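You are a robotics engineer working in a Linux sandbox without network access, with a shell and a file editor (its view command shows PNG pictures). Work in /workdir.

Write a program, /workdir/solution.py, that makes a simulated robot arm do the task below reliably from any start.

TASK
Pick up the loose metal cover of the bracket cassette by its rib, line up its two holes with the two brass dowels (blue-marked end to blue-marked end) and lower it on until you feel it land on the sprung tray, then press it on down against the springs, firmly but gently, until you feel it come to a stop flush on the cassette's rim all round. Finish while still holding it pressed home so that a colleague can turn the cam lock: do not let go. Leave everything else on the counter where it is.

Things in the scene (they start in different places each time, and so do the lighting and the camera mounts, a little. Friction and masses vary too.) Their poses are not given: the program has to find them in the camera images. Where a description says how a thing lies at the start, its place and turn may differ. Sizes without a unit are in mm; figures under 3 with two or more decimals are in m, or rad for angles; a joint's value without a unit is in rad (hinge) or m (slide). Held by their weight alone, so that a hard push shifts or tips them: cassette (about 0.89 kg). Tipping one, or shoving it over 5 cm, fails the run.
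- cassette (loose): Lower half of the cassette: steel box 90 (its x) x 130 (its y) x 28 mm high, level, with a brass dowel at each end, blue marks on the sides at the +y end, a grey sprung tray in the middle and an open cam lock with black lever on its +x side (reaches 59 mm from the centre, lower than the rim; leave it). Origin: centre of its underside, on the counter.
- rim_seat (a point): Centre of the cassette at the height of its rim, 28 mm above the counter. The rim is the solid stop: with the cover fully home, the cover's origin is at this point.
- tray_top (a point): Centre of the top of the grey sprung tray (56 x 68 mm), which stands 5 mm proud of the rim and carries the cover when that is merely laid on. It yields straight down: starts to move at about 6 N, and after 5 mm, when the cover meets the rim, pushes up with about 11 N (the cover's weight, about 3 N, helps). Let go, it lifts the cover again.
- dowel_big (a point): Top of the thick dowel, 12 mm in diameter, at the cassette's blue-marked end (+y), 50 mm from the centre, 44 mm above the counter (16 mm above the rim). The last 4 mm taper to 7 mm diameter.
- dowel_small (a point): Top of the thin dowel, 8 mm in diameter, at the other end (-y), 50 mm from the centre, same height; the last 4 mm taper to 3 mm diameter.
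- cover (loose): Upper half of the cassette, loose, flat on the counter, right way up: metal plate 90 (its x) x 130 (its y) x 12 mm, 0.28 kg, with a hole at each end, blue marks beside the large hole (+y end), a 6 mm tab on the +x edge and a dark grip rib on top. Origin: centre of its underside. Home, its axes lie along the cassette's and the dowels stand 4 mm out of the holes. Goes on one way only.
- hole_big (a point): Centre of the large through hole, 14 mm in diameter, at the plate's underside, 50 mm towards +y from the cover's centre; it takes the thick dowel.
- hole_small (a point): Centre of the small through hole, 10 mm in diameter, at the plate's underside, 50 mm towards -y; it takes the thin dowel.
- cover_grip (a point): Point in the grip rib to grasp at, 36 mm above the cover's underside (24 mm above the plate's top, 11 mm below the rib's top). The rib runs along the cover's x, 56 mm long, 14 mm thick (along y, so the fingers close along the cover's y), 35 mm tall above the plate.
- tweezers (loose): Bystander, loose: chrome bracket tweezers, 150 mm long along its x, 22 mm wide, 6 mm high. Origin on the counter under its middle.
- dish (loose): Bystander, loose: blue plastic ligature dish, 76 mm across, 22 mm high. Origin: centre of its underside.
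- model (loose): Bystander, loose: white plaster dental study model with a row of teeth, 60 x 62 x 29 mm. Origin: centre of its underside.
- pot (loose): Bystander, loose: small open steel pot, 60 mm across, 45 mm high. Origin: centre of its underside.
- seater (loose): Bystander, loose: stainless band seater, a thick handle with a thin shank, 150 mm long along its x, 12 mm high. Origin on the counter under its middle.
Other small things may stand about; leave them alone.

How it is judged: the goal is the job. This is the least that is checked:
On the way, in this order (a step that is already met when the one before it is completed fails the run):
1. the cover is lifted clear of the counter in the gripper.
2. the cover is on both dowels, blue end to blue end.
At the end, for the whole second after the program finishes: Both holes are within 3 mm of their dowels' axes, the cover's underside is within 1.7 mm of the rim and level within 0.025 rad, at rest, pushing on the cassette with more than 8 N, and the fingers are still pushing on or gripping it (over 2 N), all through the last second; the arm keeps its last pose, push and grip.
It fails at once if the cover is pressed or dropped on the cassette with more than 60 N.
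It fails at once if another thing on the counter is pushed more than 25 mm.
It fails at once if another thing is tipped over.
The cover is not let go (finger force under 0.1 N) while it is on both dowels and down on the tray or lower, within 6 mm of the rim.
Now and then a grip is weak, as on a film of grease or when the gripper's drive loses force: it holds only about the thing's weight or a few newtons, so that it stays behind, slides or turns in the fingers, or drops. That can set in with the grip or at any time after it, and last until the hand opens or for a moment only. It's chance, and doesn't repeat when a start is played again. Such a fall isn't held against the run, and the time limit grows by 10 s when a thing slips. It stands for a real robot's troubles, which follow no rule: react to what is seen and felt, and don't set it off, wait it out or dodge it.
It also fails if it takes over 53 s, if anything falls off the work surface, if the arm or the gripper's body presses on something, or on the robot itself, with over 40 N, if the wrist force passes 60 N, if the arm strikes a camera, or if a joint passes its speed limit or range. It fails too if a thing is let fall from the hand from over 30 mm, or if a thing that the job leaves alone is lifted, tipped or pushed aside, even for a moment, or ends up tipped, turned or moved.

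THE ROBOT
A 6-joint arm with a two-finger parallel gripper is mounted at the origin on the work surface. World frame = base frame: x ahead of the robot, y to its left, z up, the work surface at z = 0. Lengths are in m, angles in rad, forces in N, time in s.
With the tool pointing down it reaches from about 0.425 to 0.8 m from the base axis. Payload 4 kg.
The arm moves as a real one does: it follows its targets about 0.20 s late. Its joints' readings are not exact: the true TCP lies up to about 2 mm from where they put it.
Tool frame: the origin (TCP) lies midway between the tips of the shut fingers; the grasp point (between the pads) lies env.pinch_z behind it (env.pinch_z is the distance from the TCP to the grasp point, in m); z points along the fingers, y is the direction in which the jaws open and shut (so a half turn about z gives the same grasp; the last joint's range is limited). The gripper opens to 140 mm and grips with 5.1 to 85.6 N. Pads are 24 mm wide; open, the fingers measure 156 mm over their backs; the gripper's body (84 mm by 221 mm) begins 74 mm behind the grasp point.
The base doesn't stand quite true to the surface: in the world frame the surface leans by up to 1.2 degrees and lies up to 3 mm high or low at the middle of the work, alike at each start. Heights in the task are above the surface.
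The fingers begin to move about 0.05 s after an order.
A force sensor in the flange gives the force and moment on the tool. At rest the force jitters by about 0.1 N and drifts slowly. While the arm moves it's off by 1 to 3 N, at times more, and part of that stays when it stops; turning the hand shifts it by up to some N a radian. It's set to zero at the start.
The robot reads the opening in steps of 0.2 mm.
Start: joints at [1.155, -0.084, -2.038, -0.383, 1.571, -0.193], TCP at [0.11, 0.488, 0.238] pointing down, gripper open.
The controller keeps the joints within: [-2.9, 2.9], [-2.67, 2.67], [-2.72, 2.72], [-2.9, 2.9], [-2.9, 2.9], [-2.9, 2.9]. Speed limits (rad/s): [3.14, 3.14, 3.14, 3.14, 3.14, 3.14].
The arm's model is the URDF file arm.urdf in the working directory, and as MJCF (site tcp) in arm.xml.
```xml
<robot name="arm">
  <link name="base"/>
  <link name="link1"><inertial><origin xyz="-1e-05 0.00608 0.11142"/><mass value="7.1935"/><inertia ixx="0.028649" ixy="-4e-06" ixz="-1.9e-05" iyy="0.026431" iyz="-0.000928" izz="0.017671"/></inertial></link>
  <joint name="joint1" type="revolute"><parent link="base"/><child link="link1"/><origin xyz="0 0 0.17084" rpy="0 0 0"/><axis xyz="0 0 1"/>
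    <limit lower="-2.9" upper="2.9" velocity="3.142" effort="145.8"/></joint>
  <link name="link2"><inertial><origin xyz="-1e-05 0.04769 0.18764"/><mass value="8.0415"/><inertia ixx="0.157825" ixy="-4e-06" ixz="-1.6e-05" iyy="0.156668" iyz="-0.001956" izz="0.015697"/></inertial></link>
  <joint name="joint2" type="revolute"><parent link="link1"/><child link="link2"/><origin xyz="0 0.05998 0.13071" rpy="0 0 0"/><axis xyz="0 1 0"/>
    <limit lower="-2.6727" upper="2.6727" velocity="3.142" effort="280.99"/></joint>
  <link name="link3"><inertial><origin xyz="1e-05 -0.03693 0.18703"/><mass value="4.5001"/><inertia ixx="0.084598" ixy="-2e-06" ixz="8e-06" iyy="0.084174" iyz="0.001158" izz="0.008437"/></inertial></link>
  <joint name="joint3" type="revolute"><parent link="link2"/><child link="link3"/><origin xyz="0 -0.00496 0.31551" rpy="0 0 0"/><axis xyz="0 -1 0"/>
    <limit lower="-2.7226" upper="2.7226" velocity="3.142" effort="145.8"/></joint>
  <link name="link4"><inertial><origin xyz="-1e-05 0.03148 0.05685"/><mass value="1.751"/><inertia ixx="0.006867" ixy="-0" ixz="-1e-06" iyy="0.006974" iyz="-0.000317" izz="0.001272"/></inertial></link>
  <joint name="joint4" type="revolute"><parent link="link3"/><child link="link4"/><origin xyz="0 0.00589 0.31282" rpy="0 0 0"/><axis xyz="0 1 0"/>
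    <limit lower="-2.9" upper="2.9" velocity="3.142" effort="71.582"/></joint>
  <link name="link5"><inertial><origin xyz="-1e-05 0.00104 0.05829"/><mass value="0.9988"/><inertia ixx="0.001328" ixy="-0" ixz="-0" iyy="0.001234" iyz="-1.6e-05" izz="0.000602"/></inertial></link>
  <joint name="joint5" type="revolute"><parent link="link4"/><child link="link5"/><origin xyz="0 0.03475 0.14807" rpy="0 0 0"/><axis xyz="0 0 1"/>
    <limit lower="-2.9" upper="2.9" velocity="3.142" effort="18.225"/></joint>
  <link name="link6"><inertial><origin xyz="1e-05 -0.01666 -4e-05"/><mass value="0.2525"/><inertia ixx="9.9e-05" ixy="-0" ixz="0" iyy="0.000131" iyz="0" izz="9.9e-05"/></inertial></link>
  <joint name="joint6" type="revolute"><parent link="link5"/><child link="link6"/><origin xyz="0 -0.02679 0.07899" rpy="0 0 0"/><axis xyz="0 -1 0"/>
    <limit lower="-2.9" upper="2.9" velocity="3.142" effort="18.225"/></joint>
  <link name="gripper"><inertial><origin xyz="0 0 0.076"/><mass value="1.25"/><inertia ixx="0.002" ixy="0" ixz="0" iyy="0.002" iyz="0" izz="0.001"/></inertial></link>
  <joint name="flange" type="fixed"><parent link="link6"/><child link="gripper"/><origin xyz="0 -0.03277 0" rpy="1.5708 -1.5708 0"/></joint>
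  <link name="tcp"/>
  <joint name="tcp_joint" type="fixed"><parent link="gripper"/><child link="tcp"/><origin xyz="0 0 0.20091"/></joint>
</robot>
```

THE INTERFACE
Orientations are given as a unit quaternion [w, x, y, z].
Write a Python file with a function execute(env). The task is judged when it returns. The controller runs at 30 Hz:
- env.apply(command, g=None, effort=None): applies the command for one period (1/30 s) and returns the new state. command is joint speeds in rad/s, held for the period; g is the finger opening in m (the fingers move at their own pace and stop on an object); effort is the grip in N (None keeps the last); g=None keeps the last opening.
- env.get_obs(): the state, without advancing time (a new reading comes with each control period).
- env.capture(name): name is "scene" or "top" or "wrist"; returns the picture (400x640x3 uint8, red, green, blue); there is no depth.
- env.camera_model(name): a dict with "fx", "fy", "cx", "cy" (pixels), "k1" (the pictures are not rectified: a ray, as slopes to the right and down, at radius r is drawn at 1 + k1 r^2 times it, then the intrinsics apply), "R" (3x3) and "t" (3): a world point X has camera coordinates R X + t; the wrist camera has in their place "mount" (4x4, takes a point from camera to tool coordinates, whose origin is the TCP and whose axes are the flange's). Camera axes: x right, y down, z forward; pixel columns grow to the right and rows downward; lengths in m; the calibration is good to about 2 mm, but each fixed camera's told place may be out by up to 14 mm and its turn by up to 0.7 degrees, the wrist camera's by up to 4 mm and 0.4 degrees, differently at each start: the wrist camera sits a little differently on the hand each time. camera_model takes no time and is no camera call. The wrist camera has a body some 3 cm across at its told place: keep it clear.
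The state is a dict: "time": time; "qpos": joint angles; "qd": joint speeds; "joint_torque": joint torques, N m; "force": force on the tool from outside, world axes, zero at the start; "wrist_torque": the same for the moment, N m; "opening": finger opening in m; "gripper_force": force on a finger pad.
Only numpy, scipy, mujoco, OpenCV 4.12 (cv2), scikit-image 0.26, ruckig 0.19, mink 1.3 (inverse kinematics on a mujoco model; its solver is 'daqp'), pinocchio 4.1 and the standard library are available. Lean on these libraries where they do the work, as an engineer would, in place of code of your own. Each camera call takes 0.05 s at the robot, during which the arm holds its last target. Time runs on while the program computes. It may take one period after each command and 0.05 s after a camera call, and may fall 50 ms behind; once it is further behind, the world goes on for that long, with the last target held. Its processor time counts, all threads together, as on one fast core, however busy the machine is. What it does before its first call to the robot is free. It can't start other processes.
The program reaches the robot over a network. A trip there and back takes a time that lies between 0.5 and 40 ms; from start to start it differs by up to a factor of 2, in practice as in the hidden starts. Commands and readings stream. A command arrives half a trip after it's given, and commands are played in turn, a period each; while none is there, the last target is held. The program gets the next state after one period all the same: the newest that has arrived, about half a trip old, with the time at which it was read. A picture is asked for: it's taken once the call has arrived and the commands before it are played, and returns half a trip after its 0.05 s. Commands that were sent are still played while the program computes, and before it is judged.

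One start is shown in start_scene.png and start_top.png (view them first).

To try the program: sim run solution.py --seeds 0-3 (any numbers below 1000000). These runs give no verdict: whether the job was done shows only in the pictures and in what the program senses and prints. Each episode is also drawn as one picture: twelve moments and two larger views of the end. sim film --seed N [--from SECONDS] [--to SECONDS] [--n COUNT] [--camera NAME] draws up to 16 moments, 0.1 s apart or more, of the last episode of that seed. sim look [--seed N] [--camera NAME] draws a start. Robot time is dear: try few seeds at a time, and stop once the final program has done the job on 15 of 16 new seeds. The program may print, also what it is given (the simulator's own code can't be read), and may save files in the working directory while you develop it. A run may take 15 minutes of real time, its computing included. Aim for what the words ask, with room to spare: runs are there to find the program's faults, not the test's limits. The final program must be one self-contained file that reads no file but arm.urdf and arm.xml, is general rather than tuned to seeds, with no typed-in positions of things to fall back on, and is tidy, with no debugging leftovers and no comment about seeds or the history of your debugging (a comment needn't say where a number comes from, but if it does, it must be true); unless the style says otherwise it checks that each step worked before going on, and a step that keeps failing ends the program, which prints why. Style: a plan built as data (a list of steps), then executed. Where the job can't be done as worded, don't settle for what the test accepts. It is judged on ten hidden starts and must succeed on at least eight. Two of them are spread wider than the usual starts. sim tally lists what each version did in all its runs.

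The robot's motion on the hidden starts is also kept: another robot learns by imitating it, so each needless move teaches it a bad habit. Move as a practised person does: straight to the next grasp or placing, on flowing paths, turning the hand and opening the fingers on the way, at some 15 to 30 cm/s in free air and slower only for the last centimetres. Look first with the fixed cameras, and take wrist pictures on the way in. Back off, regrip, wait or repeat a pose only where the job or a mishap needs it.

```bash
cd /workdir; ls -la; cat arm.xml; sim --help; nproc
```

View /workdir/start_scene.png

View /workdir/start_top.png

```text
total 656
drwxr-xr-x  3 agent agent   4096 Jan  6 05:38 .
drwxr-xr-x 23 root  root    4096 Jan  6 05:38 ..
-rw-r--r--  1 agent agent   3069 Jan  1  1970 arm.urdf
-rw-r--r--  1 agent agent   2104 Jan  1  1970 arm.xml
drwxr-xr-x  2 agent agent   4096 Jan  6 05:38 pics
-rw-r--r--  1 agent agent 343615 Jan  1  1970 start_scene.png
-rw-r--r--  1 agent agent 306116 Jan  1  1970 start_top.png
<mujoco model="arm">
  <compiler angle="radian" eulerseq="XYZ"/>
  <worldbody>
    <body name="link1" pos="0 0 0.17084" euler="0 0 0">
      <joint name="joint1" axis="0 0 1" range="-2.9 2.9" armature="2.16"/>
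      <inertial pos="-1e-05 0.00608 0.11142" mass="7.1935" fullinertia="0.028649 0.026431 0.017671 -4e-06 -1.9e-05 -0.000928"/>
      <body name="link2" pos="0 0.05998 0.13071" euler="0 0 0">
        <joint name="joint2" axis="0 1 0" range="-2.6727 2.6727" armature="5.34"/>
        <inertial pos="-1e-05 0.04769 0.18764" mass="8.0415" fullinertia="0.157825 0.156668 0.015697 -4e-06 -1.6e-05 -0.001956"/>
        <body name="link3" pos="0 -0.00496 0.31551" euler="0 0 0">
          <joint name="joint3" axis="0 -1 0" range="-2.7226 2.7226" armature="1.9"/>
          <inertial pos="1e-05 -0.03693 0.18703" mass="4.5001" fullinertia="0.084598 0.084174 0.008437 -2e-06 8e-06 0.001158"/>
          <body name="link4" pos="0 0.00589 0.31282" euler="0 0 0">
            <joint name="joint4" axis="0 1 0" range="-2.9 2.9" armature="0.581"/>
            <inertial pos="-1e-05 0.03148 0.05685" mass="1.751" fullinertia="0.006867 0.006974 0.001272 -0 -1e-06 -0.000317"/>
            <body name="link5" pos="0 0.03475 0.14807" euler="0 0 0">
              <joint name="joint5" axis="0 0 1" range="-2.9 2.9" armature="0.115"/>
              <inertial pos="-1e-05 0.00104 0.05829" mass="0.9988" fullinertia="0.001328 0.001234 0.000602 -0 -0 -1.6e-05"/>
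              <body name="link6" pos="0 -0.02679 0.07899" euler="0 0 0">
                <joint name="joint6" axis="0 -1 0" range="-2.9 2.9" armature="0.103"/>
                <inertial pos="1e-05 -0.01666 -4e-05" mass="0.2525" fullinertia="9.9e-05 0.000131 9.9e-05 -0 0 0"/>
                <body name="gripper" pos="0 -0.03277 0" euler="1.5708 -1.5708 0">
                  <inertial pos="0 0 0.076" mass="1.25" diaginertia="0.002 0.002 0.001"/>
                  <site name="tcp" pos="0 0 0.20091"/>
                </body>
              </body>
            </body>
          </body>
        </body>
      </body>
    </body>
  </worldbody>
</mujoco>usage: sim [-h] {run,look,film,tally} ...

positional arguments:
  {run,look,film,tally}

options:
  -h, --help            show this help message and exit
4
```

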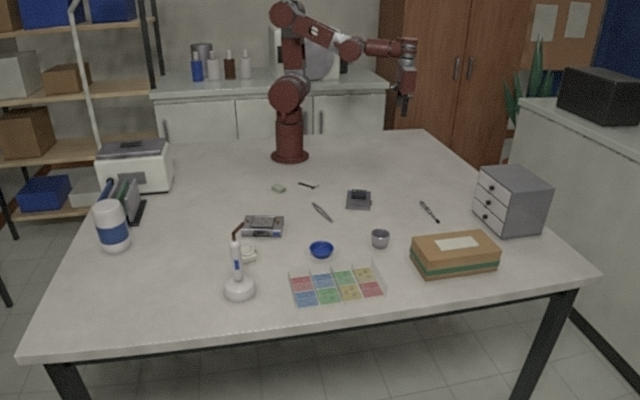

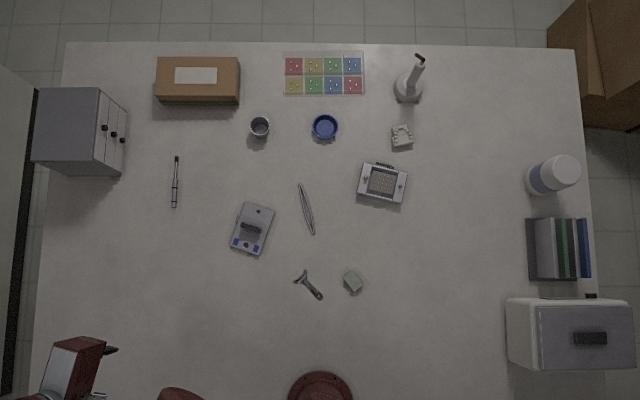

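```bash
cd /workdir; sim run --help; sim look --help; sim film --help; sim tally; for s in 1 2 3; do sim look --seed $s --camera top; done; ls pics; python -c "import matplotlib; print(matplotlib.__version__)"
```

```text
usage: sim run [-h] [--seeds SEEDS] [--film] program

positional arguments:
  program

options:
  -h, --help     show this help message and exit
  --seeds SEEDS
  --film
usage: sim look [-h] [--seed SEED] [--camera CAMERA]

options:
  -h, --help       show this help message and exit
  --seed SEED
  --camera CAMERA
usage: sim film [-h] [--seed SEED] [--from START] [--to STOP] [--n N]
                [--camera CAMERA]

options:
  -h, --help       show this help message and exit
  --seed SEED
  --from START
  --to STOP
  --n N
  --camera CAMERA
no runs yet
picture: /workdir/pics/look_1.png
picture: /workdir/pics/look_2.png
picture: /workdir/pics/look_3.png
look_1.png
look_2.png
look_3.png
Traceback (most recent call last):
  File "<string>", line 1, in <module>
    import matplotlib; print(matplotlib.__version__)
    ^^^^^^^^^^^^^^^^^
ModuleNotFoundError: No module named 'matplotlib'
```

```bash
cd /workdir; for s in 4 5 6 7 8; do sim look --seed $s --camera top; done; python -c "
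import cv2,numpy as np
im=[cv2.imread(f'pics/look_{i}.png') for i in range(1,9)]
print(im[0].shape)
cv2.imwrite('m.png',np.vstack([np.hstack(im[i:i+2]) for i in range(0,8,2)]))"
```

View /workdir/m.png

```text
picture: /workdir/pics/look_4.png
picture: /workdir/pics/look_5.png
picture: /workdir/pics/look_6.png
picture: /workdir/pics/look_7.png
picture: /workdir/pics/look_8.png
(400, 640, 3)
```

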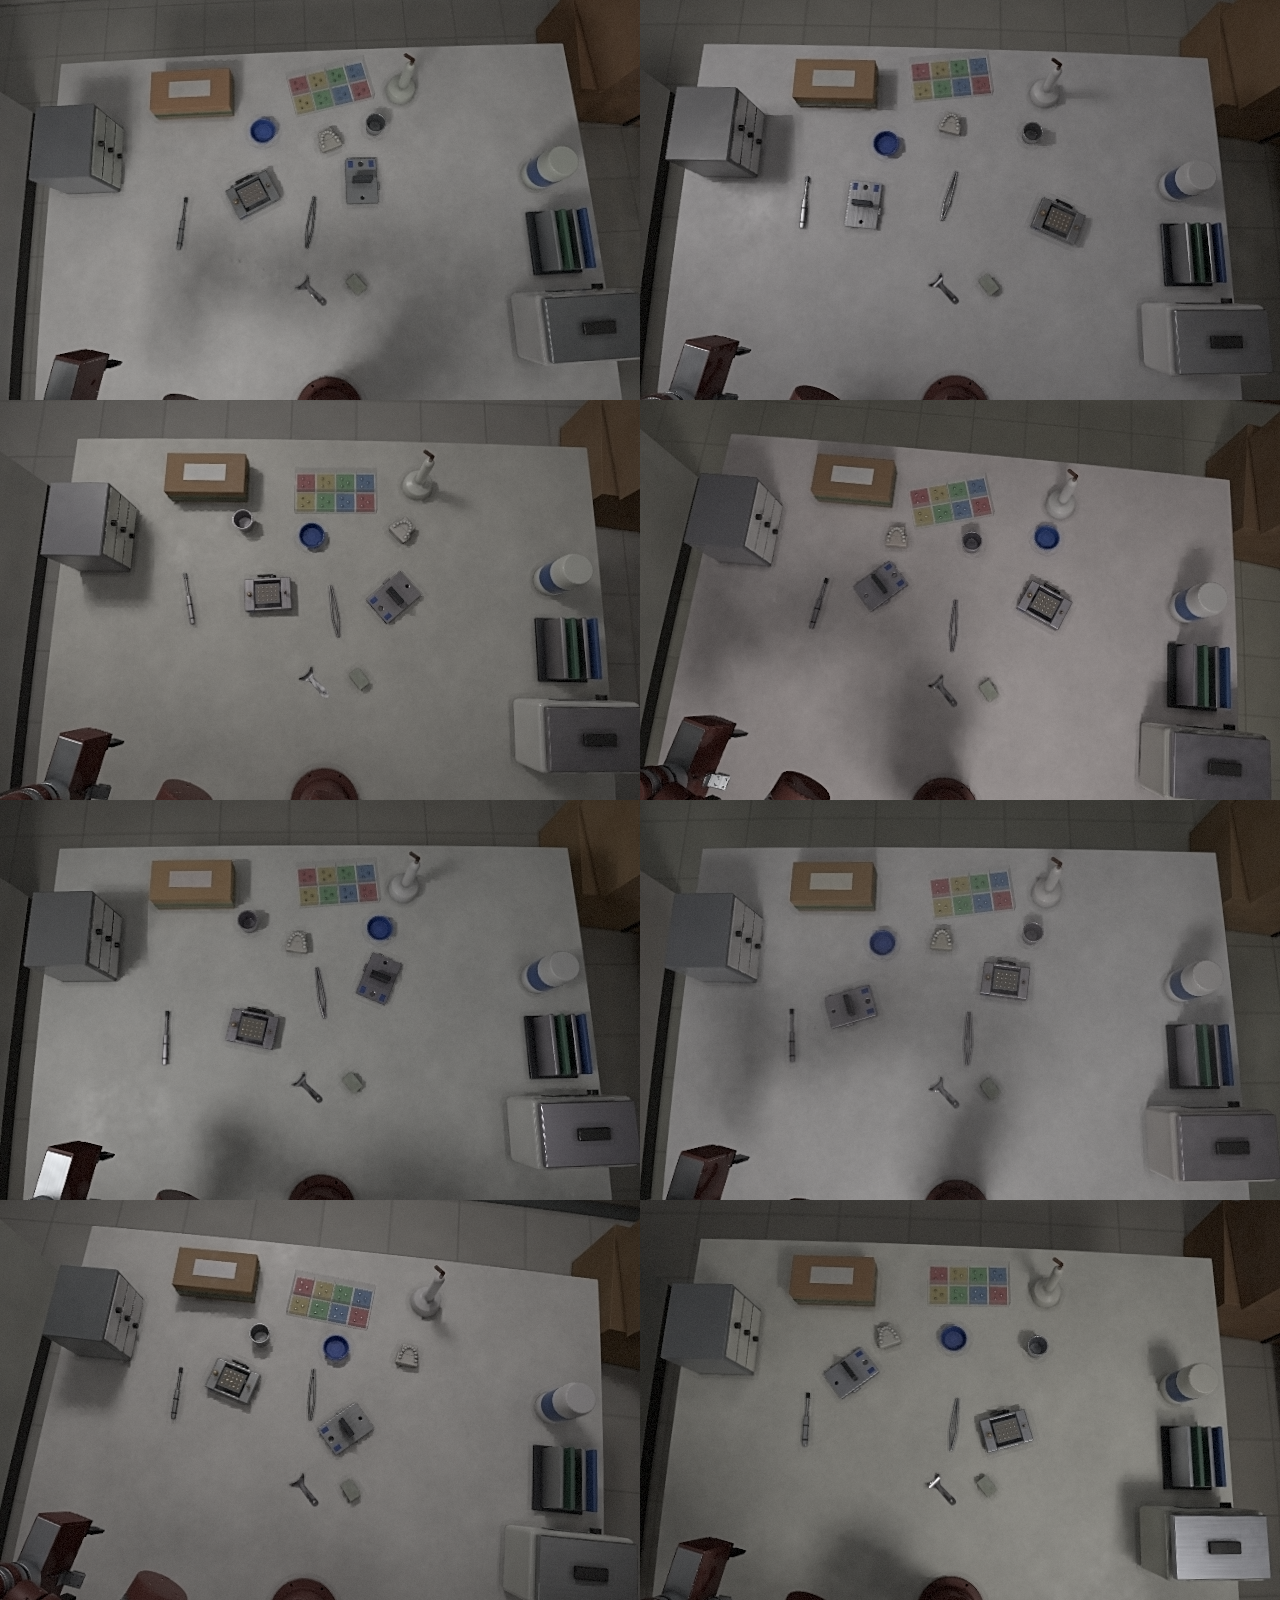

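```bash
cd /workdir; mkdir -p d; cat > p0.py <<'E'
import numpy as np, cv2, pickle, time
def execute(env):
    np.set_printoptions(precision=4,suppress=True)
    print([a for a in dir(env) if not a.startswith('_')], env.pinch_z)
    o=env.get_obs(); print(o)
    D={}
    for n in ['top','scene','wrist']:
        m=env.camera_model(n); print(n,m); D[n]=(m,env.capture(n)); print(env.get_obs()['time'])
    D['o']=o
    pickle.dump(D,open('d/p0.pkl','wb'))
    cv2.imwrite('d/w0.png',D['wrist'][1][...,::-1])
E
sim run p0.py --seeds 0
```

```text
seed 0: ran (1.52 s)
  peaks (forces smoothed over 0.04 s; joint_speed as a share of its limit): {'wrist_N': 0.44, 'joint_speed': 0.0}
  printed:
    ['IKError', 'apply', 'camera_model', 'capture', 'get_obs', 'pinch_z'] 0.0115
    {'time': 0.0, 'qpos': array([ 1.1555, -0.0792, -2.0471, -0.3787,  1.5708, -0.1925]), 'qd': array([ 0.0005, -0.0031,  0.0003, -0.0042, -0.0036, -0.0001]), 'joint_torque': array([  0.1951, -23.5389,  25.7806,  -6.094 ,  -0.0038,   0.0227]), 'force': array([0., 0., 0.]), 'wrist_torque': array([-0.    , -0.0005,  0.0003]), 'gripper_force': 0.0, 'opening': 0.14041499999999998}
    top {'fx': 426.5465948910007, 'fy': 426.5465948910007, 'cx': 314.67926816648077, 'cy': 199.39239028982996, 'k1': -0.050311376846458374, 'R': array([[-0.013 , -0.9999, -0.0061],
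           [-0.9811,  0.0139, -0.1932],
           [ 0.1933,  0.0035, -0.9811]]), 't': array([0.0139, 0.5651, 1.0923])}
    0.0667
    scene {'fx': 408.7652395006316, 'fy': 408.7652395006316, 'cx': 318.60962282059677, 'cy': 202.72662886317113, 'k1': -0.10789789152912094, 'R': array([[ 0.2042,  0.9788,  0.0177],
           [ 0.4882, -0.0862, -0.8685],
           [-0.8485,  0.186 , -0.4955]]), 't': array([-0.1375, -0.2082,  1.8924])}
    0.1417
    wrist {'fx': 352.9117924575854, 'fy': 352.9117924575854, 'cx': 317.7025367104623, 'cy': 199.83314410766906, 'k1': -0.05173268883860916, 'mount': array([[-0.0005, -0.9729, -0.2311,  0.069 ],
           [ 1.    , -0.0004, -0.0005,  0.0204],
           [ 0.0004, -0.2311,  0.9729, -0.1796],
           [ 0.    ,  0.    ,  0.    ,  1.    ]])}
    0.2167
1 run
```

View /workdir/d/w0.png

```bash
cd /workdir; ls pics; python -c "
import mujoco,numpy as np,pickle,cv2
np.set_printoptions(precision=3,suppress=True)
m=mujoco.MjModel.from_xml_path('arm.xml');d=mujoco.MjData(m)
d.qpos[:]=[1.155, -0.084, -2.038, -0.383, 1.571, -0.193];mujoco.mj_kinematics(m,d);print(d.site_xpos,d.site_xmat.reshape(3,3))
D=pickle.load(open('d/p0.pkl','rb'))
for n in ['top','scene']:
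  c=D[n][0];print(-c['R'].T@c['t'])
im=D['top'][1][130:290,200:440,::-1]
cv2.imwrite('m.png',cv2.resize(im,None,fx=5,fy=5,interpolation=cv2.INTER_CUBIC))
"
```

View /workdir/m.png

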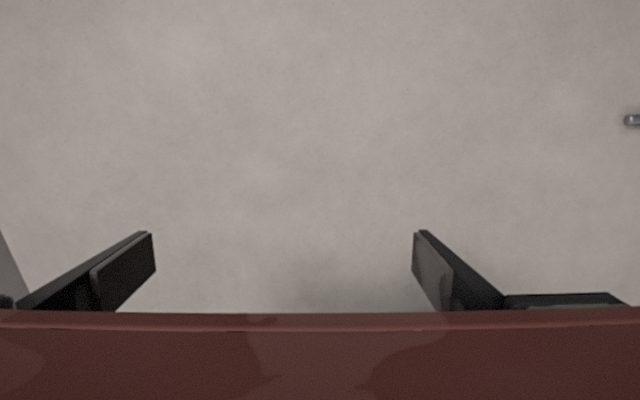

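```text
look_1.png
look_2.png
look_3.png
look_4.png
look_5.png
look_6.png
look_7.png
look_8.png
[[0.111 0.488 0.238]] [[ 0.221  0.975 -0.   ]
 [ 0.975 -0.221 -0.   ]
 [-0.    -0.    -1.   ]]
[0.343 0.002 1.181]
[ 1.735 -0.235  0.759]
```

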